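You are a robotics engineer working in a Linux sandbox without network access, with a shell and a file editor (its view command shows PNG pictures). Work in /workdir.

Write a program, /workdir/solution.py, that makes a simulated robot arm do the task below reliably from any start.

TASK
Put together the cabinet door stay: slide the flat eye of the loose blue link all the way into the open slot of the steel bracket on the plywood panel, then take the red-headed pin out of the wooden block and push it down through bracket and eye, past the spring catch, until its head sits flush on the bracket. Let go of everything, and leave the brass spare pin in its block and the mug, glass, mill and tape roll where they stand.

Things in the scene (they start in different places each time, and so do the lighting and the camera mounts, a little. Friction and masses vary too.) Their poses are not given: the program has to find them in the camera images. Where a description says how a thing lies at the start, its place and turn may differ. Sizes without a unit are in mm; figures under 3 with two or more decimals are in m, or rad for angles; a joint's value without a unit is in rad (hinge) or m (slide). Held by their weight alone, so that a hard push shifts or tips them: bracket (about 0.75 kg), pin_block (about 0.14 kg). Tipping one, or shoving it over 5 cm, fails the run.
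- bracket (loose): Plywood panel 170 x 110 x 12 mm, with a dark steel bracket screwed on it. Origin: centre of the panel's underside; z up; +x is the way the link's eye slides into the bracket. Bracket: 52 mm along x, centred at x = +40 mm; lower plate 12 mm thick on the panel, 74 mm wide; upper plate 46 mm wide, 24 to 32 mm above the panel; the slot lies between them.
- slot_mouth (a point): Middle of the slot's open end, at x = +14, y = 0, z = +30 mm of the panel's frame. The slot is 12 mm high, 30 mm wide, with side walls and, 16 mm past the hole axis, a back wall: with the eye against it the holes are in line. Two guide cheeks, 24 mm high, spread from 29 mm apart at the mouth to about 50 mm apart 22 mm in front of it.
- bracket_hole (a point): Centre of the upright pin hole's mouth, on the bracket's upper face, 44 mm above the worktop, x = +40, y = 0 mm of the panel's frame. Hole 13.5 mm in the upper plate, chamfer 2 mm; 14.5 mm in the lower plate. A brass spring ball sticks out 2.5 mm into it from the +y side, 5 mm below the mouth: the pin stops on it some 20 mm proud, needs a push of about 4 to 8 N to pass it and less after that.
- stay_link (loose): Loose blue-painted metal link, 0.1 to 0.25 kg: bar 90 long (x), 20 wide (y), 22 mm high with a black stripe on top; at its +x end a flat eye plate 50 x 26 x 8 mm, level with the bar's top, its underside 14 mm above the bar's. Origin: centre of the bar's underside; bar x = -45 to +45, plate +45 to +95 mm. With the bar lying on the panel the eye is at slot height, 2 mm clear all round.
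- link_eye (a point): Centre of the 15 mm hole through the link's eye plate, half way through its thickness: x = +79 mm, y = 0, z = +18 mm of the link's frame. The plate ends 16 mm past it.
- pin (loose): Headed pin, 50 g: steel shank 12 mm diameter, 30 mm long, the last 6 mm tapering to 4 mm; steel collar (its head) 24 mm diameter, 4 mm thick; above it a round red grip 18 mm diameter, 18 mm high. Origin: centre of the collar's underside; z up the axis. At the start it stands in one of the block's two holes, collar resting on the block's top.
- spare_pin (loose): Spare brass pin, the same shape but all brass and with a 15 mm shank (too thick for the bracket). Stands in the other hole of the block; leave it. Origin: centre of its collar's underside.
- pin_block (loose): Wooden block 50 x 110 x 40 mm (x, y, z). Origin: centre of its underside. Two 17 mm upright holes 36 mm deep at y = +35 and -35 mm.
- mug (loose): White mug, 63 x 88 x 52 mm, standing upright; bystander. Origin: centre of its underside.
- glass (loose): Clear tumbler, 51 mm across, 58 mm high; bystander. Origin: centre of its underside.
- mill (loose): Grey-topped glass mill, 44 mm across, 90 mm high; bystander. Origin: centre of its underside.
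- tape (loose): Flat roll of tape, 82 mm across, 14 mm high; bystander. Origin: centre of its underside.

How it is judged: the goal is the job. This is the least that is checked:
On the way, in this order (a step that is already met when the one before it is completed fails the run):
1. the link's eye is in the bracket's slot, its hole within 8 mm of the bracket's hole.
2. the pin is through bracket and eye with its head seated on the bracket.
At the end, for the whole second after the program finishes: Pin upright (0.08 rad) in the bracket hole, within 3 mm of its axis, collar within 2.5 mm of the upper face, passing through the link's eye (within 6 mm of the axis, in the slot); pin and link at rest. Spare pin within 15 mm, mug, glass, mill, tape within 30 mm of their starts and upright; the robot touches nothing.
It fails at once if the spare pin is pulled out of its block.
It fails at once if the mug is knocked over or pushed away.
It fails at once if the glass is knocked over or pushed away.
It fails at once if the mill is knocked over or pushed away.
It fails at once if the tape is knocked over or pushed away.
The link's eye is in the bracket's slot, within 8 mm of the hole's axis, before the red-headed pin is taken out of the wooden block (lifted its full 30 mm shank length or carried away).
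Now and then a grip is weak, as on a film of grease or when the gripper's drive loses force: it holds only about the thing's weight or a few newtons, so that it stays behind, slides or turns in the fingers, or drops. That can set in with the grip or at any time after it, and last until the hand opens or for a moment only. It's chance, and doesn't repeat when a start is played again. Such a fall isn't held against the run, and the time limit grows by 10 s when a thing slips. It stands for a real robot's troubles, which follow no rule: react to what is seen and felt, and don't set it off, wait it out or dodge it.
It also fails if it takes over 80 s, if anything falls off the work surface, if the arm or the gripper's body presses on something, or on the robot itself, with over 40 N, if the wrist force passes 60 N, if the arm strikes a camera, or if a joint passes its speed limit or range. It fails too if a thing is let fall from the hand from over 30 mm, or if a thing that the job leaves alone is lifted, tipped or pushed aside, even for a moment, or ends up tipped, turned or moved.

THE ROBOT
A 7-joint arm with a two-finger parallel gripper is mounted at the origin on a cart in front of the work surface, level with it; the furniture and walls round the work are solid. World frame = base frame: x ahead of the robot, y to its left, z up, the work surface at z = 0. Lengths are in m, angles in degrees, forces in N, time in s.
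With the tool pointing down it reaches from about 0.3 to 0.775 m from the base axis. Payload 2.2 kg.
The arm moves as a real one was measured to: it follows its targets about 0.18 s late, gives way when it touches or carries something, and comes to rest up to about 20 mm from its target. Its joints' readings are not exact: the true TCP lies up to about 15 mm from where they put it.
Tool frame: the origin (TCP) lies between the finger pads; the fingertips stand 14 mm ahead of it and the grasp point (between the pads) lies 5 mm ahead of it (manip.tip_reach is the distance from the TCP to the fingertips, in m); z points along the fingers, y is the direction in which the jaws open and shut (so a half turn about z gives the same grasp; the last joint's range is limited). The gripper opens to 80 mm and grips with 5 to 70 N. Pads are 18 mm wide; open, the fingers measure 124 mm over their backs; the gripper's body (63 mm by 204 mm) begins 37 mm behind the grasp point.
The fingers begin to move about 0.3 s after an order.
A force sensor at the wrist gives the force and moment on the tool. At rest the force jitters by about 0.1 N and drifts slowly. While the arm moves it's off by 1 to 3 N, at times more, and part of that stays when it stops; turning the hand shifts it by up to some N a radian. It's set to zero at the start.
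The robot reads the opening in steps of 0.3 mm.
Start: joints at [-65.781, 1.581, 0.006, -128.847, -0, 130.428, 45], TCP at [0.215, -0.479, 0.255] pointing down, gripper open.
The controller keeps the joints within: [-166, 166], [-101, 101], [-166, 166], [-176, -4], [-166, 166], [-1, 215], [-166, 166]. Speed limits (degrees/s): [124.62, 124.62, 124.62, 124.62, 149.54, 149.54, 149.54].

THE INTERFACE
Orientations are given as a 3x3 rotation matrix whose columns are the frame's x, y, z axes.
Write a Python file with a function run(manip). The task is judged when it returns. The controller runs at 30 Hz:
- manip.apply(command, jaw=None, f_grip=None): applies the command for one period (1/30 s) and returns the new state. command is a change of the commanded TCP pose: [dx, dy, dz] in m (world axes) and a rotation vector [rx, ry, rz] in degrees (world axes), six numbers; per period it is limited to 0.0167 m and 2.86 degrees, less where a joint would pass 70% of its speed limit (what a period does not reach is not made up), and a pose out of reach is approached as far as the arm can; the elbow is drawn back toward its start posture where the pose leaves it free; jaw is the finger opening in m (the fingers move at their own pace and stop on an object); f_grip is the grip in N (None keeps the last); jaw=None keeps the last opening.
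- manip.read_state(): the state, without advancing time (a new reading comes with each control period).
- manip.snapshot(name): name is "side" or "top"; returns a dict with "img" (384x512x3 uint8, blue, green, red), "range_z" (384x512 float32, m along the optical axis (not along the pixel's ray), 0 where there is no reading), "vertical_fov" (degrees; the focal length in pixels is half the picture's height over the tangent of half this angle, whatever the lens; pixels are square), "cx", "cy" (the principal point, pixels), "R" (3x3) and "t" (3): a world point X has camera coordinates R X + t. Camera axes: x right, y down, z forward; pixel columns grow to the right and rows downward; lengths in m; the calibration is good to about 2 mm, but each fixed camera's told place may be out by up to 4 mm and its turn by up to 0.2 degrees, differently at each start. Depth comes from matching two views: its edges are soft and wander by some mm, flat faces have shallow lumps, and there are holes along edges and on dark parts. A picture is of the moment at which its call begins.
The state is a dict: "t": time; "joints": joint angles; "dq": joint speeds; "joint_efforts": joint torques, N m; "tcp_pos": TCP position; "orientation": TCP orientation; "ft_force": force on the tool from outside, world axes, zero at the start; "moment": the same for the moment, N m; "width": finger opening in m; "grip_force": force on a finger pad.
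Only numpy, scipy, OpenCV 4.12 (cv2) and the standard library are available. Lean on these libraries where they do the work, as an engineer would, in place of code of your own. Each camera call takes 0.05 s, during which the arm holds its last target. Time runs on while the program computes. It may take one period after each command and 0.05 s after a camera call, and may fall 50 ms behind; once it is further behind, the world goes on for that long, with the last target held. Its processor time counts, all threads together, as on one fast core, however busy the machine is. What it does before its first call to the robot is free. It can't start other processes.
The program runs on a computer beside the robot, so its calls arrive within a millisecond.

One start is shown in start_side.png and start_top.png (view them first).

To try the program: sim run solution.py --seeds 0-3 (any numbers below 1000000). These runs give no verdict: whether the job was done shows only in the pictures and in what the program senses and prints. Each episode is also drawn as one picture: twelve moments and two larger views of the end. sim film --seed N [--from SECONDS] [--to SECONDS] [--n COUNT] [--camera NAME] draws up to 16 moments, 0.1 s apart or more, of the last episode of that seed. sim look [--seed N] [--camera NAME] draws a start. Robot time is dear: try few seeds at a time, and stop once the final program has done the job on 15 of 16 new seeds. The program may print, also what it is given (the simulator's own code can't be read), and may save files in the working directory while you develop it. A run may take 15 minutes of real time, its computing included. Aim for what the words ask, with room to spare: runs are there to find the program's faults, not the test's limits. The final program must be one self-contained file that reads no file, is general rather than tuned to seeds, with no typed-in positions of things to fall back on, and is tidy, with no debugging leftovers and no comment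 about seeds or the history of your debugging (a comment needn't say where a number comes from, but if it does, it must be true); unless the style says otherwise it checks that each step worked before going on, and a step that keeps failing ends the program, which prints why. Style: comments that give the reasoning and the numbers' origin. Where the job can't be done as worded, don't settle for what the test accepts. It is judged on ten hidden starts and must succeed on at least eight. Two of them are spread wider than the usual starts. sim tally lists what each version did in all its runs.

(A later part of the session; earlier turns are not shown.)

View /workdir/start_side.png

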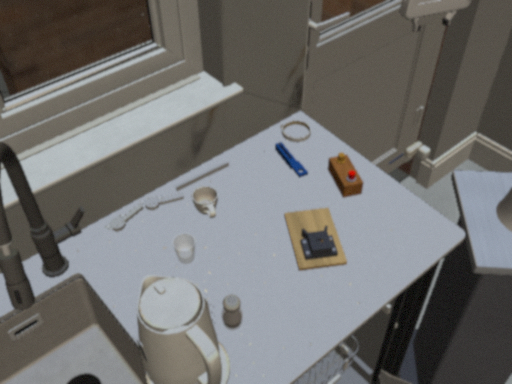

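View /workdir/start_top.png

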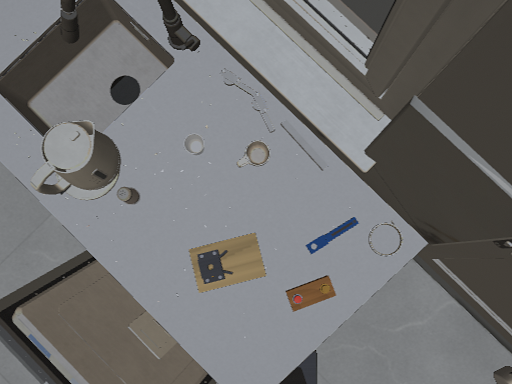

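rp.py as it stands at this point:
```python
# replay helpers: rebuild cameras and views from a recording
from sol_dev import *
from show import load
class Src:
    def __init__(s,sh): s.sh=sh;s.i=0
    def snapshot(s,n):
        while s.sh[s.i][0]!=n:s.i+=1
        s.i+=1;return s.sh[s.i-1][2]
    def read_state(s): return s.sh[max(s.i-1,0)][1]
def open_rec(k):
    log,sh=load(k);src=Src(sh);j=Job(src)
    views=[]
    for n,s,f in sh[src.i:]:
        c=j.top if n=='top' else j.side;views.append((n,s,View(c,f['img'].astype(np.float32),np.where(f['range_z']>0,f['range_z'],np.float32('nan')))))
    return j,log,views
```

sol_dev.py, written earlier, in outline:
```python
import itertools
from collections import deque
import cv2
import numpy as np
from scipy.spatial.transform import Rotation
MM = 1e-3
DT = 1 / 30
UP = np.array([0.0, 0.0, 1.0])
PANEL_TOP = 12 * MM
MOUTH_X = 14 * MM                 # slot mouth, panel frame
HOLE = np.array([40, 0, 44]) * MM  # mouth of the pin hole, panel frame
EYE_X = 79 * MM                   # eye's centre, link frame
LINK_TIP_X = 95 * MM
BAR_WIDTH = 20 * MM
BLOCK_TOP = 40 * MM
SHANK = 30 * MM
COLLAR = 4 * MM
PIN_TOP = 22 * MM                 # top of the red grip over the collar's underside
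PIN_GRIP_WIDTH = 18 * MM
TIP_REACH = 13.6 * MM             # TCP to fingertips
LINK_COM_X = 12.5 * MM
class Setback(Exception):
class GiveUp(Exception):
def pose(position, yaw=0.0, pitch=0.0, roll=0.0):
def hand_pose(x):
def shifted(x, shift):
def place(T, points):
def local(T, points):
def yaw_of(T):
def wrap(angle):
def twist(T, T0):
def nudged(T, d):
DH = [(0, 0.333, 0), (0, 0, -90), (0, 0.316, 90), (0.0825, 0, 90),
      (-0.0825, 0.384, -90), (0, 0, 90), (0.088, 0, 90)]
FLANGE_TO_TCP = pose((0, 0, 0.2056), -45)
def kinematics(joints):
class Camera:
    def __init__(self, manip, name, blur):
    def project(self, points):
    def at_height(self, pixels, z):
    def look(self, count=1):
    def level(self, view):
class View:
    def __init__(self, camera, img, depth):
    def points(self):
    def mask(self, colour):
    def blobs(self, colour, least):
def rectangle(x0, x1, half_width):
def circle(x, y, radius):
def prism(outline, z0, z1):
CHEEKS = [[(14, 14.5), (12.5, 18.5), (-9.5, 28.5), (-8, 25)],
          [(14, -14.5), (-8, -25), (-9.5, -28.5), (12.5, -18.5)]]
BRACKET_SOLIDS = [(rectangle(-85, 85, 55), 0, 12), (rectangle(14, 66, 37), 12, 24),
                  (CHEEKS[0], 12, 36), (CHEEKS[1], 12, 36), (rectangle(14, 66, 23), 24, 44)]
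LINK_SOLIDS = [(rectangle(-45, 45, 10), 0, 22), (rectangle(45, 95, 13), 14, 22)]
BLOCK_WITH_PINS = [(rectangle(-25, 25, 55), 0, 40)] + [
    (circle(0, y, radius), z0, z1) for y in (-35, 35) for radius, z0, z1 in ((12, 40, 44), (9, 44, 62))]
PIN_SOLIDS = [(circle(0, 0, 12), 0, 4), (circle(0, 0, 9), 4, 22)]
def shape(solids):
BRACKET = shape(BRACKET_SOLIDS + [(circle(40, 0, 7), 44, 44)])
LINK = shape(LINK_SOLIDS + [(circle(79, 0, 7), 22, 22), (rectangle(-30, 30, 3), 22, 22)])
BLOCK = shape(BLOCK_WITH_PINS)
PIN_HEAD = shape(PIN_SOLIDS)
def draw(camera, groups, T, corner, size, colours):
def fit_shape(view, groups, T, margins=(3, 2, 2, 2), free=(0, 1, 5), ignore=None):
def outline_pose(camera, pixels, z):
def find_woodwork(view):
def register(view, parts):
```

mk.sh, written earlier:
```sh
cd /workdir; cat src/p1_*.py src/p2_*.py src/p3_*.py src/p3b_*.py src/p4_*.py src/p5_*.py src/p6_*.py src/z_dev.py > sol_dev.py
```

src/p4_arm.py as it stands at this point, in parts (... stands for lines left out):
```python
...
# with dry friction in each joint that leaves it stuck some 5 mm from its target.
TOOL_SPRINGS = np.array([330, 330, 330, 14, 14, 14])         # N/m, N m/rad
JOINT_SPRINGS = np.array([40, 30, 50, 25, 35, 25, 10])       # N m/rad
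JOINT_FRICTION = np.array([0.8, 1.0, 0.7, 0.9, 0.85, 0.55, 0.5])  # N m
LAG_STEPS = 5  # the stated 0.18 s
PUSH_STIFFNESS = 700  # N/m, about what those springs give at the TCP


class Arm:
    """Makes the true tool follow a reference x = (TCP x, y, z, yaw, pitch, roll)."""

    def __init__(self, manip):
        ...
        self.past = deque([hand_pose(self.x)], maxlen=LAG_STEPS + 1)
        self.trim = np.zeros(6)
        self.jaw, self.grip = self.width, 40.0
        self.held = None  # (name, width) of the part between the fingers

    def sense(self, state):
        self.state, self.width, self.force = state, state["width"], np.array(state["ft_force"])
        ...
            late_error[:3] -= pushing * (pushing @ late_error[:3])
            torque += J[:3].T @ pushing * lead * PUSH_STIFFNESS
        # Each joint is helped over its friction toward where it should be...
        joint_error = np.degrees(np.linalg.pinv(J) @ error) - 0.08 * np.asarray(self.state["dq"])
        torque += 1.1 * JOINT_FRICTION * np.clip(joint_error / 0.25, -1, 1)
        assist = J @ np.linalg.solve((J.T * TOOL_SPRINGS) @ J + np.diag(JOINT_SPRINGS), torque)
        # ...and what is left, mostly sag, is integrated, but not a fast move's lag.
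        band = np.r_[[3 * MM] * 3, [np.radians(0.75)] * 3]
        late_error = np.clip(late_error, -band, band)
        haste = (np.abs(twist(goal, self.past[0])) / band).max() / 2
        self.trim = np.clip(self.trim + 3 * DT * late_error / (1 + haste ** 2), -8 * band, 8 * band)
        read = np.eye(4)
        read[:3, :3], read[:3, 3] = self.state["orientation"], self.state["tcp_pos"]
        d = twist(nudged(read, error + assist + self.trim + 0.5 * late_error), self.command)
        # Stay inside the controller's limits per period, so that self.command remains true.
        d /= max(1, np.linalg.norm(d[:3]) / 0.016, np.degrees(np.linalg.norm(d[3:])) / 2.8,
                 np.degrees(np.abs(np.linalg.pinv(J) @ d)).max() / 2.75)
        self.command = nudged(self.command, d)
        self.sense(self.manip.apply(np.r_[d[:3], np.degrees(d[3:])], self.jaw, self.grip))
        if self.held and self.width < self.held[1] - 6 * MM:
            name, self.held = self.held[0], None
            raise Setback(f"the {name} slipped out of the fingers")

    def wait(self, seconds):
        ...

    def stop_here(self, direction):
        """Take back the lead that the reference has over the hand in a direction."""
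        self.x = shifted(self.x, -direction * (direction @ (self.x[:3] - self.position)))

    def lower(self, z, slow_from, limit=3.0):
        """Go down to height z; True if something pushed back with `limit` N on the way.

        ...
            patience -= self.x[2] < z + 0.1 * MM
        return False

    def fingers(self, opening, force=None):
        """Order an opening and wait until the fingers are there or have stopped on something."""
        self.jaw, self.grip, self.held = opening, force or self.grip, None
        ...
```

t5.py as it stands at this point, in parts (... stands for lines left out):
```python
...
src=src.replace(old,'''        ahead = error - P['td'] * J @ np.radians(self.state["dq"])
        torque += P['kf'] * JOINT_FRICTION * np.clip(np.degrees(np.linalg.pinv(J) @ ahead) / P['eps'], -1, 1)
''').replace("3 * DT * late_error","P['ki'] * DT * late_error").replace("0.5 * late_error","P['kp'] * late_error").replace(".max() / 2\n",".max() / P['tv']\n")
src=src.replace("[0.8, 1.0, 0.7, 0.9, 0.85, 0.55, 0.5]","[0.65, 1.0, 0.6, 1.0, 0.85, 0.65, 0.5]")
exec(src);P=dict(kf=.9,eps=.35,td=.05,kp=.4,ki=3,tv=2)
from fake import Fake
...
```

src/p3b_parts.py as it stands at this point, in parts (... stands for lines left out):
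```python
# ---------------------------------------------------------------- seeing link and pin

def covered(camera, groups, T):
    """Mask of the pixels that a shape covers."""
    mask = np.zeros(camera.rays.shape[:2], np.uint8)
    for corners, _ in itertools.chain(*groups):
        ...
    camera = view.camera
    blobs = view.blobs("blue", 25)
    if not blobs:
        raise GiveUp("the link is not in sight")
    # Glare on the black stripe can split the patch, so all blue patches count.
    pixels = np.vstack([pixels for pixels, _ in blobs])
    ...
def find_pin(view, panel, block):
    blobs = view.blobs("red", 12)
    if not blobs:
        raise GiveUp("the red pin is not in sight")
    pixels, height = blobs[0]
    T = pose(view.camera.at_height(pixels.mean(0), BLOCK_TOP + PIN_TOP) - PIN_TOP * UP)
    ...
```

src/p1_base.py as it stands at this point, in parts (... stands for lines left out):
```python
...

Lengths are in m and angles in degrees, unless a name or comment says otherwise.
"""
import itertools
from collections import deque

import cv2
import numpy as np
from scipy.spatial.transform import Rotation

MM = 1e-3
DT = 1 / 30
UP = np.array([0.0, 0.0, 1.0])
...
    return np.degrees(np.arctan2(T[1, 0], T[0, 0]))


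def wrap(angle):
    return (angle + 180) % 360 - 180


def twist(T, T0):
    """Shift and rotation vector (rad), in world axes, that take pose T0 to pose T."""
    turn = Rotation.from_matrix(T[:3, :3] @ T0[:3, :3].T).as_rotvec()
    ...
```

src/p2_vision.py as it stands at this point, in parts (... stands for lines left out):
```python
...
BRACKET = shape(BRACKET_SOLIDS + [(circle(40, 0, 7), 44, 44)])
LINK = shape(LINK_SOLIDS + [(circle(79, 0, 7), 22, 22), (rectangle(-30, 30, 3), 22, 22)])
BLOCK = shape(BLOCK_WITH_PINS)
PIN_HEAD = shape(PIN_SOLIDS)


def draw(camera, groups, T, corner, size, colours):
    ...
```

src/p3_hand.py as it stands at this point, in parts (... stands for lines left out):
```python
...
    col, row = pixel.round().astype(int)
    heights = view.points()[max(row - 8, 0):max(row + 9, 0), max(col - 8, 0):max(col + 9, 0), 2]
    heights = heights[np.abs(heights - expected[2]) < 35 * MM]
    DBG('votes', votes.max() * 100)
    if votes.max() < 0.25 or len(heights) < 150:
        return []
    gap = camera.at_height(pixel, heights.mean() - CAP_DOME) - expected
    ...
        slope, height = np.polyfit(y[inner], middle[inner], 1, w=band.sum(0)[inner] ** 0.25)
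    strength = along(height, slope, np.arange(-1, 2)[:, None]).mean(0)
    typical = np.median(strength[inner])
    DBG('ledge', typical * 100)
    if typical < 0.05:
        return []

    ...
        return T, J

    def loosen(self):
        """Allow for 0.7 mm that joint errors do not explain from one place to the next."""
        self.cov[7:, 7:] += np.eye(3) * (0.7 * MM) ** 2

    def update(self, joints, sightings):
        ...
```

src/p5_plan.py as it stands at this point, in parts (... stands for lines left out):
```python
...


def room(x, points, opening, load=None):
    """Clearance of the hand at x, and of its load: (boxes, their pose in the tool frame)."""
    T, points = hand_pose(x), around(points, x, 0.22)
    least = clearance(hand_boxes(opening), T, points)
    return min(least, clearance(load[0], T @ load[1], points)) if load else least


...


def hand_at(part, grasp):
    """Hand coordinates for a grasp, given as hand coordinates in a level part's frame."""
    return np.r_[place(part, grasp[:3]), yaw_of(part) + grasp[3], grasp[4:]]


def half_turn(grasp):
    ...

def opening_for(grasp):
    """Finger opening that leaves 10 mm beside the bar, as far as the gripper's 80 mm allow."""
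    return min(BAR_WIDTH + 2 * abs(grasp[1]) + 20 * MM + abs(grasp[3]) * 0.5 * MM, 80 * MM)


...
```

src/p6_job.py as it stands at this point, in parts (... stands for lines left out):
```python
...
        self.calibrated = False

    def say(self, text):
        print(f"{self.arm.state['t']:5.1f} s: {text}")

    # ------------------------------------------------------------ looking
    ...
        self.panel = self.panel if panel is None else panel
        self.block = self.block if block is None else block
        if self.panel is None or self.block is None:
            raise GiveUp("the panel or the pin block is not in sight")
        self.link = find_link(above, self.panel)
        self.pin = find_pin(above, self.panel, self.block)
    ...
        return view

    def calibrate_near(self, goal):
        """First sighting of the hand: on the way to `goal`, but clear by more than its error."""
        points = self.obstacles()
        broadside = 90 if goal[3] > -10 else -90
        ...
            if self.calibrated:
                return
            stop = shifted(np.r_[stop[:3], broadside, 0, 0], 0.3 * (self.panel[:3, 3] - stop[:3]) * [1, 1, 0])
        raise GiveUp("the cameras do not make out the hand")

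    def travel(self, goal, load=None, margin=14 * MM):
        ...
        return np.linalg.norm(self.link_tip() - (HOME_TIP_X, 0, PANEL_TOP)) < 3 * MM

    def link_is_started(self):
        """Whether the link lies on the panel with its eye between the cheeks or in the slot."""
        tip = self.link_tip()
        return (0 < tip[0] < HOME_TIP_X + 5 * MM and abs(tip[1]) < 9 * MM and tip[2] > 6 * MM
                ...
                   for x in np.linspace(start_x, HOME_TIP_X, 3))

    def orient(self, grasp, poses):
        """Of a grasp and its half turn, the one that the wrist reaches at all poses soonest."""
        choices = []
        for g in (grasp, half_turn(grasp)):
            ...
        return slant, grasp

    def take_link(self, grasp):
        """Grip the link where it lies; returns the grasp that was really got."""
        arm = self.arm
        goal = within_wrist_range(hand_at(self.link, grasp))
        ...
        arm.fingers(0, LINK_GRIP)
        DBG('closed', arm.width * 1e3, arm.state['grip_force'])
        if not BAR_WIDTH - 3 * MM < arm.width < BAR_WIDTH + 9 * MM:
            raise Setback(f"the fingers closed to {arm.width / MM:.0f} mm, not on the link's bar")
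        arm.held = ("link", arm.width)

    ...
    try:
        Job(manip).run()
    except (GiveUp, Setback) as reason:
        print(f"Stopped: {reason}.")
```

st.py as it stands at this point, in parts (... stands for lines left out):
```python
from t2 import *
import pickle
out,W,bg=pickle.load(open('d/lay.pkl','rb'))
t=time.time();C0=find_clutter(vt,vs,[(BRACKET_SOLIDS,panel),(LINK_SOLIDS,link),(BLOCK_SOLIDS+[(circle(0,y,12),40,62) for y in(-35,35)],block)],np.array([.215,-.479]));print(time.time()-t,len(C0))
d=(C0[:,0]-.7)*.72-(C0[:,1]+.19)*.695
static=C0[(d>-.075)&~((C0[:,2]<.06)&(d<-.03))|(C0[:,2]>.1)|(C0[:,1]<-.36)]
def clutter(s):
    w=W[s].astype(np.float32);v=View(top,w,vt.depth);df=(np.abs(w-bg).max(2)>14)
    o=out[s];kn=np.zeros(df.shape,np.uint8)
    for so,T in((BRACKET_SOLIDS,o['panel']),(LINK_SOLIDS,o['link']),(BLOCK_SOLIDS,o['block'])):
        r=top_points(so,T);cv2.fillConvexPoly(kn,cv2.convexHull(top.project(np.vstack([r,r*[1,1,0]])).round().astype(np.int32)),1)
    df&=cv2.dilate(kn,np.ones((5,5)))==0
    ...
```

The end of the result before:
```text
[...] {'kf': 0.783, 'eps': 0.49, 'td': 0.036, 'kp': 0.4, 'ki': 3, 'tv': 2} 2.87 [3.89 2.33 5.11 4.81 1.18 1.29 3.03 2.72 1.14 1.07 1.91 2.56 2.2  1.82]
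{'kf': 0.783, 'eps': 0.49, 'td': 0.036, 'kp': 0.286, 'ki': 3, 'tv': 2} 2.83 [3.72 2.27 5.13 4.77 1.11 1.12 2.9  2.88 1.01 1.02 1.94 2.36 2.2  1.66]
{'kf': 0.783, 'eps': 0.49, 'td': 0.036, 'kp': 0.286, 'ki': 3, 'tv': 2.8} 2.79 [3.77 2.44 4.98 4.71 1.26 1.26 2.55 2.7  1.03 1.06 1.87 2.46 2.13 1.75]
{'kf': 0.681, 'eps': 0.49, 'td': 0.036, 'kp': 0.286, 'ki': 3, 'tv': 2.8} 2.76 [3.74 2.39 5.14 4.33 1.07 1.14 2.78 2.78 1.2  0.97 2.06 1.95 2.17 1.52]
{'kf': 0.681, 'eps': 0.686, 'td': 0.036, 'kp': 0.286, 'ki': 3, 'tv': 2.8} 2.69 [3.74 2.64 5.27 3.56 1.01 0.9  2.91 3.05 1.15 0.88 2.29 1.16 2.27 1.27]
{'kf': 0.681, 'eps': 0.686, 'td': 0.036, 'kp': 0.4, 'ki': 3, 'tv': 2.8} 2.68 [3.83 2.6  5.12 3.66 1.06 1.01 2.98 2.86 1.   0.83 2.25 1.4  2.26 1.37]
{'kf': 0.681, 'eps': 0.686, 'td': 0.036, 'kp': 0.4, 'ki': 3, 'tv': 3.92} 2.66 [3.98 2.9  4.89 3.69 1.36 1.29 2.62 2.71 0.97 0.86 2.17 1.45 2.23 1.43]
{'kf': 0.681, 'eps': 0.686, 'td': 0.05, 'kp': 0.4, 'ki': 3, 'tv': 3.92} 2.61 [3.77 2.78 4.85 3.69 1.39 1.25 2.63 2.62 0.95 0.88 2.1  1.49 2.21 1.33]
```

```bash
cd /workdir; python3 - <<'E'
s=open('src/p4_arm.py').read()
old=s[s.index("        joint_error = np.degrees"):s.index("        assist =")]
s=s.replace(old,'''        ahead = error - 0.04 * J @ np.radians(self.state["dq"])
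        torque += 0.8 * JOINT_FRICTION * np.clip(np.degrees(np.linalg.pinv(J) @ ahead) / 0.5, -1, 1)
''').replace("0.5 * late_error","0.4 * late_error").replace(".max() / 2\n",".max() / 2.8\n").replace("[0.8, 1.0, 0.7, 0.9, 0.85, 0.55, 0.5]","[0.65, 1.0, 0.6, 1.0, 0.85, 0.65, 0.5]")
open('src/p4_arm.py','w').write(s)
E
sh mk.sh; cat > t10.py <<'E'
from rp import *
j,log,V=open_rec(0);hole=place(j.panel,HOLE)
print('block',[( (fit_shape(j.empty,PIN_HEAD,nudged(j.pin,np.array([0,0,d,0,0,0])),(3,2,2,2,2),free=(0,2))[0]-j.pin)[:3,3]*1e3) for d in(-.002,.002)],see_pin(j.empty,j.pin)*1e3)
for n,s,v in V[-7:]:
    if n=='side':print(s['t'],[(fit_shape(v,PIN_HEAD,pose(hole+d*UP),(3,2,2,2,2),free=(0,2))[0][:3,3]-hole)*1e3 for d in(-.002,.002)],see_pin(v,pose(hole))*1e3)
    else:print((fit_shape(v,PIN_HEAD,pose(hole),free=(0,1))[0][:3,3]-hole)*1e3,(place(find_woodwork(v)[0],HOLE)-hole)*1e3 if s['t']>30 else '')
import t2
print((fit_shape(t2.vs,PIN_HEAD,(p:=find_pin(t2.vt,0,0)),(3,2,2,2,2),free=(0,2))[0]-p)[:3,3]*1e3,see_pin(t2.vs,p)*1e3)
log,sh=load(0);a=View(j.top,sh[2][2]['img'].astype(np.float32),np.mean([x[2]['range_z'] for x in sh[2:5]],0))
for v,L in((a,j.link),(t2.vt,t2.link),(V[-1][2],find_link(V[-1][2],j.panel))):
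    s=np.arange(-45,96,7);uv=v.camera.project(place(L,np.c_[s,0*s,0*s+22]*MM)).astype(np.float32)
    print(cv2.remap(cv2.blur(v.points()[...,2],(3,3)),uv[None],None,1)[0]*1e3)
E
python3 t10.py
```

```text
block [array([0.4, 0. , 1. ]), array([0.4, 0. , 1.2])] [  0.7  -3.7 382.9]
[0. 0. 0.] 
28.725 [array([-1.7,  0. , -0.9]), array([-1.7,  0. , -0.8])] [  2.   -1.5 419.8]
31.6417 [array([-1.8,  0. , -0.9]), array([-1.7,  0. , -0.8])] [  2.   -1.7 419.8]
31.6917 [array([-1.8,  0. , -0.9]), array([-1.7,  0. , -0.7])] [  2.   -1.6 415.7]
[-1.8  0.5  0. ] [-2.8  0.2  0. ]
[-1.8  0.5  0. ] [-2.8  0.1  0. ]
[-1.8  0.5  0. ] [-2.8  0.2 -0. ]
[-0.79  0.    0.31] [  0.62   0.34 312.39]
[ 3.9  16.29 22.7  25.02 23.08 22.39 34.75 72.47 20.42 19.71 19.84 19.98 21.04 21.09 21.98 22.66 20.79 10.38  6.24 14.68 10.94]
[  nan   nan   nan   nan   nan   nan 21.46   nan   nan   nan   nan   nan   nan   nan   nan   nan   nan   nan   nan   nan   nan]
[nan nan nan nan nan nan nan nan nan nan nan nan nan nan nan nan nan nan nan nan nan]
```

```bash
cd /workdir; cat > src/p3b_parts.py <<'E'
# ---------------------------------------------------------------- seeing link and pin

def covered(camera, groups, T):
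    """Mask of the pixels that a shape covers."""
    mask = np.zeros(camera.rays.shape[:2], np.uint8)
    for corners, _ in itertools.chain(*groups):
        cv2.fillConvexPoly(mask, camera.project(place(T, corners)).round().astype(np.int32), 1)
    return mask > 0


def find_link(view, panel):
    """The link's pose from above: on the worktop, on the panel, or leaning on something."""
    camera, blobs = view.camera, view.blobs("blue", 25)
    if not blobs:
        raise GiveUp("the link is not in sight")
    # Glare on the black stripe can split the patch, so all blue patches count.
    pixels = np.vstack([pixels for pixels, _ in blobs])
    T, length, _ = outline_pose(camera, pixels, np.mean([z for _, z in blobs]))
    # Height and slope of its back, from the depth along its middle, away from the soft ends.
    p = local(T, view.points()[pixels[:, 1], pixels[:, 0]])
    p = p[(np.abs(p[:, 1]) < 7 * MM) & (np.abs(p[:, 0]) < length / 2 - 17 * MM)]
    slope, back = theilslopes(p[:, 2], p[:, 0], method="joint")[:2] if len(p) > 20 else (0, 21 * MM)
    support, pitch = back - 21 * MM, -np.degrees(np.arctan(slope))  # the 22 mm read as 21
    DBG('link back', support * 1e3, pitch, length * 1e3)
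    # Depth has lumps of a few mm, so within those the link lies flat.
    for level in (0, PANEL_TOP):
        if abs(support - level) < 4.5 * MM and abs(pitch) < 3.5:
            support, pitch = level, 0
    T = T @ pose((0, 0, support), 0, pitch)
    # The eye may be hidden in the slot. Which end is the tail is settled by the better fit.
    hidden = covered(camera, STEELWORK, panel) if support < PANEL_TOP + 5 * MM else None
    fits = [fit_shape(view, LINK, T @ pose((0, 0, 0), turn) @ pose((45 * MM - length / 2, 0, 0)),
                      ignore=hidden) for turn in (0, 180)]
    DBG('link misfit', *[f[1] for f in fits])
    link = min(fits, key=lambda fit: fit[1])[0]
    # The right way up, its back is level from end to end and 26 mm wide at the eye.
    return link


def eye_shift(view, expected, ignore=None):
    """How far a held link's eye is seen from its expected place, in the link's frame.

    The view is from the side, so an eye that has sunk shows as one that has come nearer.
    Infinite if the eye is not there, zero if it is hidden.
    """
    seen, misfit = fit_shape(view, EYE_PLATE, expected, (5, 4, 3, 2, 2), (0, 1), ignore)
    if not np.isfinite(misfit):
        return np.zeros(3)
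    plate = covered(view.camera, shape([(rectangle(48, 70, 9), 22, 22)]), seen)
    DBG('eye blue', view.mask("blue")[plate].mean(), misfit)
    return local(expected, seen[:3, 3]) if view.mask("blue")[plate].mean() > 0.7 else np.full(3, np.inf)


def pin_offset(view, expected):
    """Where an upright pin's head is seen from the side: (to the side, up) from `expected`.

    None if there is no red within 35 mm.
    """
    camera, centre = view.camera, place(expected, (0, 0, PIN_TOP - 7 * MM))
    pixels = np.argwhere(view.mask("red"))[:, ::-1]
    pixels = pixels[np.linalg.norm(pixels - camera.project(centre), axis=1) < 16]
    if len(pixels) < 15:
        return None
    sideways = np.cross(UP, camera.pose[:3, 3] - centre)
    axes = np.array([sideways / np.linalg.norm(sideways), UP])
    slopes = (camera.project(centre + axes * MM) - camera.project(centre)) / MM
    guess = np.linalg.solve(slopes.T, pixels.mean(0) - camera.project(centre)) @ axes
    T = nudged(expected, np.r_[guess, 0, 0, 0])
    # The camera looks along y, so x and z are what it can tell.
    shift = (fit_shape(view, PIN_HEAD, T, free=(0, 2))[0] - expected)[:3, 3]
    return axes @ shift


def find_pin(above, side, panel, block):
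    """Where the red pin is ("block", "bracket" or "loose"), and its pose."""
    blobs = above.blobs("red", 12)
    if not blobs:
        raise GiveUp("the red pin is not in sight")
    camera, middle = above.camera, blobs[0][0].mean(0)
    # It has 2.5 mm of play in the block, and leans a little when it rests on the catch.
    for y in (-35 * MM, 35 * MM):
        origin = camera.at_height(middle, BLOCK_TOP + PIN_TOP) - PIN_TOP * UP
        if np.linalg.norm(origin - place(block, (0, y, BLOCK_TOP))) < 6 * MM:
            return "block", fit_shape(above, PIN_HEAD, pose(origin), free=(0, 1))[0]
    hole = place(panel, HOLE)
    offset = pin_offset(side, pose(hole + 10 * MM * UP))
    if offset is not None:
        origin = camera.at_height(middle, hole[2] + 10 * MM + offset[1] + PIN_TOP) - PIN_TOP * UP
        if np.linalg.norm((origin - hole)[:2]) < 7 * MM:
            return "bracket", pose(origin)
    return "loose", None


E
python3 - <<'E'
s=open('/workdir/src/p1_base.py').read()
s=s.replace("from scipy.spatial.transform import Rotation\n","from scipy.spatial.transform import Rotation\nfrom scipy.stats import theilslopes\n").replace("from collections import deque","from collections import Counter, deque")
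s=s.replace('''def wrap(angle)''','''def pitch_of(T):
    return -np.degrees(np.arcsin(T[2, 0]))


def wrap(angle)''')
s=s.replace('''def twist(''','''def soft(value, dead_band):
    """A value less the part of it that may be the sensor's error."""
    return value - np.clip(value, -dead_band, dead_band)


def twist(''')
open('/workdir/src/p1_base.py','w').write(s)
s=open('/workdir/src/p2_vision.py').read()
s=s.replace("PIN_HEAD = shape(PIN_SOLIDS)\n","STEELWORK = shape(BRACKET_SOLIDS[2:])\nEYE_PLATE = shape([LINK_SOLIDS[1], (circle(79, 0, 7), 22, 22)])\nPIN_HEAD = shape(PIN_SOLIDS)\n")
open('/workdir/src/p2_vision.py','w').write(s)
s=open('/workdir/src/p3_hand.py').read()
s=s.replace("    DBG('votes', votes.max() * 100)\n","").replace("    DBG('ledge', typical * 100)\n","").replace("Allow for 0.7 mm","Allow for 0.8 mm").replace("(0.7 * MM) ** 2","(0.8 * MM) ** 2")
open('/workdir/src/p3_hand.py','w').write(s)

s=open('/workdir/src/p5_plan.py').read()
s=s.replace('''    """Hand coordinates for a grasp, given as hand coordinates in a level part's frame."""
    return np.r_[place(part, grasp[:3]), yaw_of(part) + grasp[3], grasp[4:]]
''','''    """Hand coordinates for a grasp, which is given as hand coordinates in the part's frame."""
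    return np.r_[place(part, grasp[:3]), yaw_of(part) + grasp[3],
                 grasp[4] + pitch_of(part) * np.cos(np.radians(grasp[3])), grasp[5]]
''')
s=s.replace('''    return min(BAR_WIDTH + 2 * abs(grasp[1]) + 20 * MM + abs(grasp[3]) * 0.5 * MM, 80 * MM)''','''    askew = abs(grasp[3] - centred(grasp)[3]) + abs(grasp[5])  # each degree takes about 0.4 mm
    return min(BAR_WIDTH + 2 * abs(grasp[1]) + (20 + 0.4 * askew) * MM, 80 * MM)''')
s=s.replace('''    T, points = hand_pose(x), around(points, x, 0.22)
    least = clearance(hand_boxes(opening), T, points)
''','''    T, points = hand_pose(x), around(points, x, 0.2 + 0.004 * np.abs(x[4:]).max())
    # A leaning body must also miss the worktop itself.
    lowest = T[2, 3] - 32 * MM * T[2, 2] - np.abs(T[2, :2]) @ (26 * MM, 102 * MM)
    least = min(clearance(hand_boxes(opening), T, points), lowest)
''')
open('/workdir/src/p5_plan.py','w').write(s)

s=open('/workdir/src/p4_arm.py').read()
s=s.replace("        self.held = None  # (name, width) of the part between the fingers\n","        self.held = None  # the Load between the fingers\n        self.zero = self.force\n")
s=s.replace('''        if self.held and self.width < self.held[1] - 6 * MM:
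            name, self.held = self.held[0], None
''','''        if self.held and self.width < self.held.width - 8 * MM:
            name, self.held = self.held.name, None
''')
s=s.replace('''class Arm:
''','''# A part in the hand: its clearance boxes, its pose in the tool frame and the opening it takes.
Load = namedtuple("Load", "name boxes pose width")


class Arm:
''')
a=s.index("    def lower(");b=s.index("    def fingers(")
s=s[:a]+'''    def lower(self, z, slow_from):
        """Go down to height z; True if stopped on the way by something pushing back with 3 N.

        The last stretch is slow, as 20 mm/s onto the worktop already gave a 12 N knock.
        """
        self.zero, speed, patience = self.force, 0, 15
        while patience and self.position[2] > z + 0.7 * MM:
            speed = min(speed + 0.2 * DT, 0.045 if self.x[2] > slow_from else 0.018)
            self.step(shifted(self.x, -UP * min(speed * DT, self.x[2] - z)), -UP)
            if self.force[2] - self.zero[2] > 3:
                self.stop_here(UP)
                return True
            patience -= self.x[2] < z + 0.1 * MM
        return False

    def press(self, floor, limit, gentle_above=np.inf, zero=None):
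        """Push down with up to `limit` N, giving way sideways, until the hand gets no further.

        Above the height `gentle_above` it pushes with 5 N only; it never goes below `floor`.
        """
        self.zero, stalled = self.force if zero is None else zero, deque(maxlen=12)
        for _ in range(round(7 / DT)):
            force = self.force - self.zero
            spare = (5 if self.position[2] > gentle_above else limit) - force[2]
            stalled.append(self.position if spare < 2 else np.full(3, np.nan))
            if self.position[2] < floor or (len(stalled) == stalled.maxlen
                                            and np.ptp(stalled, axis=0).max() < 0.4 * MM):
                break
            velocity = np.r_[1.5 * MM * soft(force[:2], 1.0), -0.022 * np.clip(spare / 2, -0.5, 1)]
            self.step(shifted(self.x, velocity * DT), -UP)
        DBG('pressed', self.position * 1e3, force)
        self.stop_here(UP)

'''+s[b:]
s=s.replace('''self.x = shifted(self.x, -direction * (direction @ (self.x[:3] - self.position)))
''','''self.x = shifted(self.x, -direction * (direction @ (self.x[:3] - self.position)))
        self.past.extend([hand_pose(self.x)] * LAG_STEPS)
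''')
open('/workdir/src/p4_arm.py','w').write(s)
s=open('/workdir/src/p1_base.py').read()
s=s.replace("Counter, deque","Counter, deque, namedtuple")
open('/workdir/src/p1_base.py','w').write(s)
s=open('/workdir/src/p5_plan.py').read()
s=s.replace('''and of its load: (boxes, their pose in the tool frame)."""''','''and of its Load."""''').replace("clearance(load[0], T @ load[1], points)","clearance(load.boxes, T @ load.pose, points)")
open('/workdir/src/p5_plan.py','w').write(s)
E
cat > src/p6_job.py <<'E'
# ---------------------------------------------------------------- the job

LINK_GRIP, PIN_GRIP = 50.0, 40.0  # N
PIN_OPENING = 38 * MM  # 7 mm clear of the collar on either side
PIN_GRASP = COLLAR + 2.5 * MM + TIP_REACH  # tips just over the collar, to push on it should they slip
SEATING_FORCE = 14.0  # N; the spring catch takes up to 8
LEAST_ROOM = 4 * MM  # twice the error left in the hand's position
TRIES = 4


class Job:
    def __init__(self, manip):
        self.manip, self.arm = manip, Arm(manip)
        # The blur, in pixels, is that at which drawn parts match each camera's pictures best.
        self.top, self.side = Camera(manip, "top", 0.3), Camera(manip, "side", 1.0)
        above, beside = self.top.look(4), self.side.look(3)
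        self.top.level(above)
        self.side.level(beside)
        self.panel = self.block = None
        self.locate(above, beside)
        register(beside, [(BRACKET, self.panel), (BLOCK, self.block), (LINK, self.link)])
        self.clutter = find_clutter(above, beside,
                                    [(BRACKET_SOLIDS, self.panel), (LINK_SOLIDS, self.link),
                                     (BLOCK_WITH_PINS, self.block)], self.arm.position)
        worktop = ~(above.points()[..., 2] < -15 * MM)
        self.inland = cv2.distanceTransform(cv2.medianBlur(worktop.astype(np.uint8), 9), cv2.DIST_L2, 5)
        self.first_panel = self.panel
        self.calibrated = self.pin_pressed = False

    def run(self):
        """Do whatever the last look says is next, until a look shows the job done."""
        tries = Counter()
        while not (self.link_is_home() and self.pin_is_seated()):
            step, name = ((self.fit_pin, "seating the pin") if self.link_is_home()
                          else (self.fit_link, "sliding the link in"))
            tries[name] += 1
            if tries[name] > TRIES + 1:
                raise GiveUp(f"{name} did not work in {TRIES + 1} tries")
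            self.say(name)
            try:
                step()
            except Setback as setback:
                self.say(setback)
                self.empty_hand()
            self.look_again()
        self.say("done: the link is home and the pin is seated")

    def say(self, text):
        print(f"{self.arm.state['t']:5.1f} s: {text}")

    # ------------------------------------------------------------ looking

    def locate(self, above, beside):
        """Find all the parts in views that the arm is out of."""
        panel, block = find_woodwork(above)
        self.panel = self.panel if panel is None else panel
        self.block = self.block if block is None else block
        if self.panel is None or self.block is None:
            raise GiveUp("the panel or the pin block is not in sight")
        self.link = find_link(above, self.panel)
        self.pin_place, self.pin = find_pin(above, beside, self.panel, self.block)
        DBG('located', *[np.r_[T[:2, 3] * 1e3, yaw_of(T)] for T in (self.panel, self.block, self.link)], 'tip', self.link_tip() * 1e3, self.pin_place, None if self.pin is None else (local(self.panel, self.pin[:3, 3]) - HOLE) * 1e3)

    def look_again(self):
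        """Take the hand out of the cameras' way and find everything afresh."""
        arm = self.arm
        # Near the base and on its way back to the start, the arm hides none of the worktop.
        aside = np.array([0.29, -0.24, 0.15, np.clip(arm.x[3], -110, 140), 0, 0])
        for _ in range(2):
            try:
                self.travel(aside)
                break
            except Setback as setback:
                self.say(setback)
                aside[2] += 0.05
        arm.wait(0.2)
        self.locate(self.top.look(3), self.side.look(2))

    def sight_hand(self):
        """Correct the arm's calibration where it stands; returns the side view that was used."""
        arm, calibration = self.arm, self.arm.calibration
        arm.settle(3 * MM)
        joints = arm.state["joints"]
        above, beside = self.top.look(), self.side.look()
        # The hand may still creep by a fraction of a mm while the pictures are taken.
        joints_after = self.manip.read_state()["joints"]
        looks = [(see_cap, above, joints)] if np.abs(arm.x[4:]).max() < 25 else []
        # Beyond 55 degrees from broadside too little of the body's side is seen.
        if facing(self.side, arm.tool) > 0.57:
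            looks += [(see, beside, (joints + joints_after) / 2) for see in (see_ledge, see_body)]
        calibration.loosen()
        seen = []
        for see, view, q in looks:
            seen.append(see(view, calibration.tool(q)[0]))
            calibration.update(q, seen[-1])
        self.calibrated |= sum(map(bool, seen)) >= 2
        arm.sense(self.manip.read_state())
        DBG('sight', *[np.array([s[2] for s in k]) * 1e3 for k in seen], twist(arm.tool, kinematics(arm.state['joints'])[0]) * [1e3, 1e3, 1e3, 57, 57, 57])
        return beside

    def calibrate_near(self, goal):
        """First sighting of the hand: on the way to `goal`, but clear by more than its error."""
        points, broadside = self.obstacles(), 90 if goal[3] > -10 else -90
        yaw = np.clip(goal[3], broadside - 35, broadside + 35)
        for position in np.linspace(goal[:2], self.panel[:2, 3], TRIES):
            stops = [((back + 2 * up) / 0.02, toward_base(np.r_[position, 0.11 + up, yaw, 0, 0], back))
                     for back in (0, 0.04, 0.08, 0.12, 0.16) for up in (0, 0.03)]
            stop, _ = best_of(stops, lambda x: room(x, points, self.arm.jaw), 32 * MM)
            self.travel(stop, margin=32 * MM)
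            self.sight_hand()
            if self.calibrated:
                return
        raise GiveUp("the cameras do not make out the hand")

    # ------------------------------------------------------------ getting about

    def obstacles(self, panel=True, link=True):
        points = [self.clutter, top_points(BLOCK_WITH_PINS, self.block)]
        points += [top_points(BRACKET_SOLIDS, self.panel)] if panel else []
        points += [top_points(LINK_SOLIDS, self.link)] if link else []
        holding_pin = self.arm.held and self.arm.held.name == "pin"
        if self.pin_place == "bracket" and not holding_pin:
            points.append(top_points(PIN_SOLIDS, self.pin))
        return np.vstack(points)

    def on_worktop(self, points, margin):
        """Whether points of the worktop's plane lie well inside its edge."""
        cols, rows = np.clip(self.top.project(points).round().astype(int), 0,
                             np.array(self.inland.shape[::-1]) - 1).T
        return self.inland[rows, cols].min() * self.top.pose[2, 3] / self.top.focal > margin

    def travel(self, goal, margin=14 * MM):
        arm = self.arm
        points = self.obstacles(link=not (arm.held and arm.held.name == "link"))
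        arm.follow(plan_route(arm.x, goal, points, max(arm.width, arm.jaw), arm.held, margin))

    def rise(self, height=HOVER):
        self.arm.move(shifted(self.arm.x, height * UP))

    def come_down(self, goal, what):
        """Bring the open hand from above to `goal`."""
        arm = self.arm
        if not self.calibrated:
            self.calibrate_near(goal)
        self.travel(shifted(goal, HOVER * UP))
        self.sight_hand()
        arm.settle()
        if arm.lower(goal[2], slow_from=goal[2] + 6 * MM) and arm.position[2] > goal[2] + 4 * MM:
            raise Setback(f"the hand was stopped on its way down to the {what}")

    def let_go(self, rise=HOVER):
        self.arm.fingers(min(self.arm.width + 14 * MM, 80 * MM))
        self.rise(rise)

    def empty_hand(self):
        """After a setback: put away what is still held, and lift the fingers clear."""
        arm = self.arm
        try:
            if arm.held:
                return self.park_link() if arm.held.name == "link" else self.return_pin()
        except Setback as setback:
            self.say(setback)
            if arm.held:
                raise GiveUp(f"the {arm.held.name} cannot be put down safely") from None
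        if arm.state["grip_force"] > 0 and arm.width > 3 * MM:
            arm.fingers(min(arm.width + 14 * MM, 80 * MM))
        arm.stop_here(UP)
        self.rise(np.clip(0.1 - arm.x[2], 0, HOVER))

    # ------------------------------------------------------------ the link

    def link_tip(self):
        return local(self.panel, place(self.link, (LINK_TIP_X, 0, 0)))

    def link_is_home(self):
        # The pin's taper draws the eye into line from up to 5.5 mm; this leaves a margin.
        return self.link_is_started() and abs(self.link_tip()[0] - HOME_TIP_X) < 3 * MM

    def link_is_started(self):
        """Whether the link lies on the panel with its eye between the cheeks or in the slot."""
        tip = self.link_tip()
        return (-4 * MM < tip[0] < HOME_TIP_X + 5 * MM and abs(tip[1]) < 9 * MM
                and abs(tip[2] - PANEL_TOP) < 8 * MM and abs(self.link_slant()) < 20)

    def link_slant(self):
        return wrap(yaw_of(self.link) - yaw_of(self.panel))

    def fit_link(self):
        if self.link_is_started():
            start_x, slant = self.link_tip()[0], self.link_slant()
            self.link = pose(np.r_[self.link[:2, 3], PANEL_TOP], yaw_of(self.link))
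            points = around(self.obstacles(link=False), self.panel[:3, 3], 0.3)
            grasp, _ = best_of(link_grasps(sideways=(0,)), lambda g: min(
                pick_room(self.link, g, points), slide_room(self.panel, g, points, start_x, slant)))
            return self.slide_link(self.take_link(self.orient(grasp, [self.link])), slant)
        slant, tail_room = plan_entry(self.panel, self.obstacles(panel=False, link=False))
        if tail_room < 3 * MM and self.make_room():
            return
        entry, points = link_on_panel(self.panel, ENTRY_TIP_X, slant), self.obstacles(link=False)
        near_link, near_panel = around(points, self.link[:3, 3], 0.26), around(points, entry[:3, 3], 0.28)

        @functools.cache
        def room_at_panel(grasp):
            return slide_room(self.panel, np.array(grasp), near_panel, ENTRY_TIP_X, slant)

        grasp, free = best_of(link_grasps(), lambda g: min(pick_room(self.link, g, near_link),
                                                           room_at_panel(tuple(centred(g)))))
        DBG('plan', grasp * [1e3, 1e3, 1e3, 1, 1, 1], free * 1e3, slant, tail_room * 1e3)
        # Moving the link first helps only if it is at the link that room is short.
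        cramped = free < LEAST_ROOM and any(room_at_panel(tuple(g)) > free + 2 * MM
                                            for _, g in link_grasps(sideways=(0,)))
        grasp = self.orient(grasp, [self.link, entry])
        if grasp is None or cramped:
            return self.restage_link(near_link)
        if free < 0:
            raise GiveUp("there is no room for the hand beside the bracket")
        grasp = self.take_link(grasp)
        self.rise()
        self.lay_link_at(entry, grasp)
        self.slide_link(grasp, slant)

    def orient(self, grasp, poses):
        """Of a grasp and its half turn, the one that the wrist reaches at all poses soonest."""
        choices = []
        for g in (grasp, half_turn(grasp)):
            xs = [within_wrist_range(hand_at(T, g)) for T in poses]
            if all(x is not None for x in xs):
                choices.append((np.abs(np.diff([self.arm.x[3]] + [x[3] for x in xs])).sum(), g))
        return min(choices, key=lambda choice: choice[0])[1] if choices else None

    def take_link(self, grasp):
        """Grip the link where it lies; returns the grasp that was really got."""
        arm = self.arm
        arm.jaw = opening_for(grasp)
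        self.come_down(within_wrist_range(hand_at(self.link, grasp)), "link")
        arm.fingers(0, LINK_GRIP)
        DBG('closed', arm.width * 1e3, arm.state['grip_force'])
        if not BAR_WIDTH - 3 * MM < arm.width < BAR_WIDTH + 12 * MM:
            raise Setback(f"the fingers closed to {arm.width / MM:.0f} mm, not on the link's bar")
        along, _, height = local(self.link, arm.position)
        grasp = centred(np.r_[along, 0, height, grasp[3:]])
        arm.held = Load("link", LINK_BOXES, np.linalg.inv(hand_pose(grasp)), arm.width)
        return grasp

    def lay_link_at(self, entry, grasp):
        """Carry the link to its place before the slot and lower it until it touches the panel."""
        arm = self.arm
        goal = within_wrist_range(hand_at(entry, grasp))
        self.travel(shifted(goal, HOVER * UP))
        shift = eye_shift(self.sight_hand(), arm.tool @ arm.held.pose)
        DBG('inhand', shift * 1e3)
        # Between the cheeks there are 5 mm to spare on either side and 7 mm to the bracket.
        if np.linalg.norm(shift) > 6 * MM:
            raise Setback("the link has moved in the fingers")
        grasp[0] -= soft(shift[0], 2 * MM)
        goal = within_wrist_range(hand_at(entry, grasp))
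        arm.move(shifted(goal, HOVER * UP))
        arm.settle()
        touched = arm.lower(goal[2] - 6 * MM, slow_from=goal[2] + 10 * MM)
        DBG('laid', touched, (arm.position - goal[:3]) * 1e3)
        if not touched or arm.position[2] > goal[2] + 5 * MM:
            self.rise()
            raise Setback("the link did not come to lie on the panel")
        grasp[2] = arm.position[2] - PANEL_TOP

    def slide_link(self, grasp, slant):
        """Slide the held link along the panel until its eye meets the slot's back wall."""
        arm, forward, left = self.arm, self.panel[:3, 0], self.panel[:3, 1]
        in_hand = np.linalg.inv(hand_pose(grasp))

        def on_track(tip_x):
            x = hand_at(link_on_panel(self.panel, tip_x, slant), grasp)
            return np.r_[x[:3], arm.x[3] + wrap(x[3] - arm.x[3]), x[4:]]

        self.link = arm.tool @ in_hand
        start_x = tip_x = self.link_tip()[0]
        start_gap, aside, resisted, watched = arm.x - on_track(start_x), 0.0, 0, start_x > 22 * MM
        # The panel can slide at a few N, so the stroke ends 4 mm past the expected wall at most.
        while resisted < 3 and self.link_tip()[0] < HOME_TIP_X + 4 * MM and tip_x < HOME_TIP_X + 20 * MM:
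            force = arm.force - arm.zero
            resisted = resisted + 1 if force @ forward < -3 else 0
            tip_x += 0.025 * DT
            aside += 1.5 * MM * DT * soft(force @ left, 1.0)
            fading = start_gap * np.clip(1 - (tip_x - start_x) / (8 * MM), 0, 1)
            arm.step(shifted(on_track(tip_x) + fading, aside * left), forward)
            self.link = arm.tool @ in_hand
            if round(tip_x * 1200) % 8 == 0: DBG(' slide', self.link_tip() * 1e3, force @ self.panel[:3, :3])
            # An eye that has caught on the mouth may shove the panel along almost unfelt.
            if not watched and self.link_tip()[0] > MOUTH_X + 11 * MM:
                watched, view = True, self.side.look()
                panel = fit_shape(view, BRACKET, self.panel, (6, 5, 4, 3), (0, 1), view.mask("blue"))[0]
                DBG('panel moved', local(self.panel, panel[:3, 3]) * 1e3)
                if local(self.panel, panel[:3, 3])[0] > 4 * MM:
                    break
        DBG('slid', self.link_tip() * 1e3, force @ self.panel[:3, :3])
        arm.stop_here(forward)
        self.let_go()

    def restage_link(self, points):
        """Move a link that cannot go straight to the panel to an open place, by any grasp."""
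        self.say("moving the link to where it can be gripped better")
        grasp, free = best_of(link_grasps(), lambda g: pick_room(self.link, g, points))
        if free < LEAST_ROOM:
            awkward = link_grasps((0, -20, 20), (0, -10, 10, -18, 18), (0, -20, 20))
            grasp, free = best_of(awkward, lambda g: pick_room(self.link, g, points), 7 * MM)
        DBG('restage', grasp * [1e3, 1e3, 1e3, 1, 1, 1], free * 1e3)
        if free < 0:
            raise GiveUp("there is no room for the hand round the link")
        self.take_link(self.orient(grasp, [self.link]))
        self.rise()
        self.park_link()

    def park_link(self):
        """Put the held link down flat in an open place from which it can go to the panel."""
        arm, points = self.arm, self.obstacles(link=False)
        held = hand_pose(arm.x) @ arm.held.pose
        grasp = np.r_[local(held, arm.x[:3]), wrap(arm.x[3] - yaw_of(held)), arm.x[4:]]
        grasp[4] -= pitch_of(held) * np.cos(np.radians(grasp[3]))
        usual = min(link_grasps(), key=lambda pair: pair[0])[1]
        entries = [link_on_panel(self.panel, ENTRY_TIP_X, slant) for slant in (-15, 15)]

        def room_at(spot):
            x = within_wrist_range(hand_at(spot, grasp))
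            if (x is None or not 0.42 < np.linalg.norm(x[:2]) < 0.7
                    or not self.on_worktop(place(spot, [(-0.045, 0, 0), (LINK_TIP_X, 0, 0)]), 0.04)
                    or self.orient(usual, [spot] + entries) is None):
                return -np.inf
            near = around(points, x, 0.26)
            free = room(x, near, 40 * MM, arm.held)
            return min(free, room(hand_at(spot, usual), near, 40 * MM) + 5 * MM) if free > 0 else free

        steps = np.arange(-6, 7) * 0.035
        spots = [(np.hypot(dx, dy) / 0.03 + abs(turn) / 30,
                  pose((held[0, 3] + dx, held[1, 3] + dy, 0), yaw_of(held) + turn))
                 for dx in steps for dy in steps for turn in (0, -30, 30, -60, 60)]
        spot, free = best_of(spots, room_at, 18 * MM)
        DBG('park', np.r_[spot[:2, 3] * 1e3, yaw_of(spot)], free * 1e3)
        if free < LEAST_ROOM:
            raise GiveUp("there is no open place for the link")
        goal = within_wrist_range(hand_at(spot, grasp))
        self.link = spot
        self.travel(shifted(goal, (HOVER + 0.01) * UP))
        arm.settle(4 * MM)
        arm.lower(goal[2] - 6 * MM, slow_from=goal[2] + 10 * MM)
        if arm.position[2] > goal[2] + 4 * MM:
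            # It hangs askew: with the lightest grip the worktop turns it flat again.
            arm.grip = 5.0
            arm.press(goal[2], 10, zero=arm.zero)
        self.let_go()

    def make_room(self):
        """Push the panel a little way from what blocks the link's tail; False if it cannot be."""
        arm, forward = self.arm, self.panel[:3, 0]
        points, edge = self.obstacles(panel=False), top_points(BRACKET_SOLIDS[:1], np.eye(4))
        moved = np.linalg.norm((self.panel - self.first_panel)[:2, 3])
        # In all, the panel is moved by little more than half of the 50 mm allowed.
        for distance in np.arange(8 * MM, 30 * MM - moved, 4 * MM):
            panel = self.panel @ pose((distance, 0, 0))
            if (plan_entry(panel, self.obstacles(panel=False, link=False))[1] > 7 * MM
                    and clearance([box(0, 85, -55, 55, 0, 100)], panel, points) > 8 * MM
                    and self.on_worktop(place(panel, edge), 0)):
                break
        else:
            return False
        self.say(f"pushing the panel {distance / MM:.0f} mm on to make room for the link's tail")
        # The shut fingers, 18 mm wide, stand between the cheeks and push on the slot's upper lip.
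        grasp = self.orient(np.array([MOUTH_X - 16 * MM, 0, 37 * MM + TIP_REACH, 0, 0, 0]), [self.panel])
        goal = within_wrist_range(hand_at(self.panel, grasp))
        arm.jaw = 4 * MM
        self.come_down(goal, "bracket")
        arm.move(shifted(arm.x, (7 * MM + distance) * forward), speed=0.03)
        arm.settle(2 * MM)
        arm.move(shifted(arm.x, -5 * MM * forward))
        self.rise()
        return True

    # ------------------------------------------------------------ the pin

    def pin_is_seated(self):
        """Felt to go no further, and seen to sit on the bracket (the view is good to 1.5 mm)."""
        return (self.pin_pressed and self.pin_place == "bracket"
                and self.pin[2, 3] < HOLE[2] + 2.5 * MM)

    def hand_over(self, point, opening):
        """Hand coordinates with the TCP at a point: clear of things, then broadside to the camera."""
        toward = self.side.pose[:2, 3] - point[:2]
        broadside, options = np.degrees(np.arctan2(toward[1], toward[0])), []
        for side, turn in itertools.product((0, 180), range(-90, 90, 15)):
            x = within_wrist_range(np.r_[point, broadside + side + turn, 0, 0])
            if x is not None:
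                options.append((abs(turn) / 12 + abs(x[3] - self.arm.x[3]) / 60, x))
        points = around(self.clutter, point, 0.22)
        return best_of(options, lambda x: min(room(shifted(x, up * UP), points, opening)
                                              for up in (0, 0.045)), 12 * MM)[0]

    def fit_pin(self):
        self.pin_pressed = False
        if self.pin_place == "bracket":
            return self.press_pin()
        if self.pin_place == "loose":
            raise GiveUp("the pin lies loose")
        self.take_pin()
        self.insert_pin(place(self.panel, HOLE))
        self.pin_pressed = self.pin[2, 3] < HOLE[2] + 3 * MM
        self.pin_place = "bracket"
        self.let_go()

    def take_pin(self):
        """Grip the standing pin by its red head and draw it out of the block."""
        arm = self.arm
        goal = self.hand_over(self.pin[:3, 3] + PIN_GRASP * UP, PIN_OPENING)
        arm.jaw = PIN_OPENING
        self.come_down(goal, "pin")
        arm.settle(1 * MM, 0.4)
        arm.fingers(0, PIN_GRIP)
        if arm.width > PIN_GRIP_WIDTH + 3 * MM:  # on the collar, which is 6 mm wider
            arm.fingers(PIN_OPENING)
            self.rise(3 * MM)
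            arm.settle()
            arm.fingers(0)
        DBG('closed', arm.width * 1e3, arm.state['grip_force'], (arm.position - goal[:3]) * 1e3)
        if abs(arm.width - PIN_GRIP_WIDTH) > 3 * MM:
            raise Setback(f"the fingers closed to {arm.width / MM:.0f} mm, not on the pin's head")
        in_hand = np.linalg.inv(arm.tool) @ self.pin
        in_hand[1, 3] = 0  # the fingers centre it
        arm.held = Load("pin", PIN_BOXES, in_hand, arm.width)
        self.rise(SHANK + 14 * MM)

    def insert_pin(self, mouth):
        """Carry the held pin to a hole and push it in as far as it goes."""
        arm = self.arm
        goal = self.hand_over(mouth + PIN_GRASP * UP, PIN_OPENING)
        seated = shifted(goal, mouth - (hand_pose(goal) @ arm.held.pose)[:3, 3])
        self.travel(shifted(seated, (SHANK + 12 * MM) * UP))
        offset = pin_offset(self.sight_hand(), arm.tool @ arm.held.pose)
        DBG('pin offset', None if offset is None else offset * 1e3)
        if offset is not None:
            # A pin that has slid down in the fingers meets the hole that much sooner.
            seated[2] -= min(soft(offset[1], 2 * MM), 0)
        # Taper and chamfer catch the tip from 6.7 mm, so tries 7 mm apart leave no gap. The side
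        # camera is least sure along y, which is therefore tried first.
        for miss in np.array([(0, 0, 0), (0, -7, 0), (0, 7, 0), (7, 0, 0), (-7, 0, 0)]) * MM:
            arm.move(shifted(seated, miss + (SHANK + 7 * MM) * UP))
            arm.settle(1 * MM)
            entered = seated[2] + SHANK - 6 * MM  # the taper is in
            arm.press(seated[2] - 12 * MM, SEATING_FORCE, gentle_above=entered)
            DBG('proud', (arm.position - seated[:3]) * 1e3)
            if arm.position[2] < entered:
                self.pin = pose(mouth + UP * (arm.position[2] - seated[2]))
                return
            self.rise(7 * MM)
        raise Setback("the pin did not find the hole")

    def return_pin(self):
        """Put the held pin back in the block, where it can be gripped afresh."""
        self.insert_pin(self.pin[:3, 3])
        self.let_go()

    def press_pin(self):
        """Push a pin that already stands in the bracket home with the shut fingertips."""
        arm = self.arm
        goal = self.hand_over(self.pin[:3, 3] + (PIN_TOP + TIP_REACH + 5 * MM) * UP, 0)
        arm.jaw = 0
        self.travel(shifted(goal, 8 * MM * UP))
        self.sight_hand()
        arm.settle()
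        seated = HOLE[2] + PIN_TOP + TIP_REACH
        arm.press(seated - 6 * MM, SEATING_FORCE)
        self.pin_pressed = abs(arm.position[2] - seated) < 3 * MM
        self.rise(0.015)


def run(manip):
    try:
        Job(manip).run()
    except GiveUp as reason:
        print(f"Stopped: {reason}.")
E
cat >> src/p5_plan.py <<'E'
def slide_room(panel, grasp, points, start_x, slant):
    """Clearance of the hand while it slides the link in and lets go."""
    return min(room(hand_at(link_on_panel(panel, x, slant), centred(grasp)), points, 34 * MM)
               for x in np.linspace(start_x, HOME_TIP_X, 3))


E
sed -i 's/^import itertools/import functools\nimport itertools/' src/p1_base.py; sh mk.sh
cat > t11.py <<'E'
# plan-only dry run on all pictured layouts (kinematic stand-in, no robot)
import sys,time,io,contextlib,pickle,numpy as np
import st,sol_dev as S
from sol_dev import *
from multiprocessing import Pool
class KArm(Arm):
    def __init__(s):
        s.x=np.array([.215,-.479,.253,-65.8,0,0]);s.width=s.jaw=.08;s.held=None;s.t=0;s.force=s.zero=np.zeros(3);s.grip=40;s.worst=1;s.past=deque(maxlen=6);s.step()
    def step(s,x=None,pushing=None):
        if x is not None:s.x=np.array(x)
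        s.tool=hand_pose(s.x);s.position=s.x[:3];s.t+=DT;s.state=dict(t=s.t,grip_force=0)
        if x is not None and hasattr(s,'job') and round(s.t*30)%2:
            P=np.vstack([s.job.clutter,top_points(BLOCK_WITH_PINS,s.job.block)]);r=room(s.x,P,max(s.jaw,s.width),s.held if s.held and s.held.name=='link' else None)
            if r<s.worst:s.worst=r;s.where=(round(s.t,1),s.x[:3].round(3))
    def settle(s,*a):s.wait(.5)
    def lower(s,z,slow_from):
        z+=.006*bool(s.held);[s.step(x) for x in np.linspace(s.x,np.r_[s.x[:2],z,s.x[3:]],30)];return bool(s.held)
    def press(s,floor,*a,**k):s.wait(2.5);s.step(np.r_[s.x[:2],floor+.012,s.x[3:]])
    def fingers(s,o,f=None):s.jaw=o;s.held=None;s.width=max(o,.019);s.wait(.6)
    def follow(s,p):
        s.width=max(s.jaw,.019);Arm.follow(s,p)
def one(seed):
    o=st.out[seed];j=Job.__new__(Job);j.arm=KArm();j.arm.job=j;j.top,j.side=st.top,st.side
    j.panel=j.first_panel=o['panel'];j.block,j.link,j.pin,j.pin_place=o['block'],o['link'],pose(o['pin']),'block';j.clutter=st.clutter(seed)
    j.inland=cv2.distanceTransform(cv2.medianBlur((~(st.vt.points()[...,2]<-.015)).astype(np.uint8),9),cv2.DIST_L2,5);j.calibrated=j.pin_pressed=False
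    def sight():j.calibrated=True;j.arm.wait(.4)
    j.sight_hand=sight;S.eye_shift=lambda *a:np.zeros(3);S.pin_offset=lambda *a:None;S.fit_shape=lambda v,g,T,*a:(T,1)
    mr=j.make_room
    def make():
        x=mr()
        if x:j.panel=j.panel@pose((local(j.panel,j.arm.position)[0]+.005+.009-.014,0,0))
        return x
    j.make_room=make
    def loc(*a):
        if j.link_is_started():j.link=link_on_panel(j.panel,HOME_TIP_X)
    j.locate=loc;b=io.StringIO();t=time.process_time();cpu=[0];sp=j.arm.step
    with contextlib.redirect_stdout(b):
        try:j.run()
        except GiveUp as e:print('GIVEUP',e)
    L=[l.strip() for l in b.getvalue().split('\n') if any(k in l for k in('plan','restage','park','GIVEUP','pushing','did not','stopped'))]
    return seed,round(j.arm.t,1),round(j.arm.worst*1e3,1),j.arm.where,round(time.process_time()-t,1),L
if __name__=='__main__':
    with Pool(4) as P:R=P.map(one,list(st.out))
    print('time',np.percentile([r[1] for r in R],[0,50,90,100]),'cpu',np.percentile([r[4] for r in R],[0,50,90,100]))
    for r in R:
        if r[2]<5 or len(r[5])>1:print(*r)
E
sed -i "s/BLOCK_SOLIDS+\[(circle(0,y,12),40,62) for y in(-35,35)\]/BLOCK_WITH_PINS/; s/(BLOCK_SOLIDS,o/(BLOCK_WITH_PINS,o/" st.py; OMP_NUM_THREADS=1 python3 t11.py
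```

```text
0.060564279556274414 6153
multiprocessing.pool.RemoteTraceback: 
"""
Traceback (most recent call last):
  File "/workdir/t11.py", line 41, in one
    return seed,round(j.arm.t,1),round(j.arm.worst*1e3,1),j.arm.where,round(time.process_time()-t,1),L
                                                          ^^^^^^^^^^^
AttributeError: 'KArm' object has no attribute 'where'
"""

The above exception was the direct cause of the following exception:

Traceback (most recent call last):
  File "/workdir/t11.py", line 43, in <module>
    with Pool(4) as P:R=P.map(one,list(st.out))
                        ~~~~~^^^^^^^^^^^^^^^^^^
AttributeError: 'KArm' object has no attribute 'where'
```

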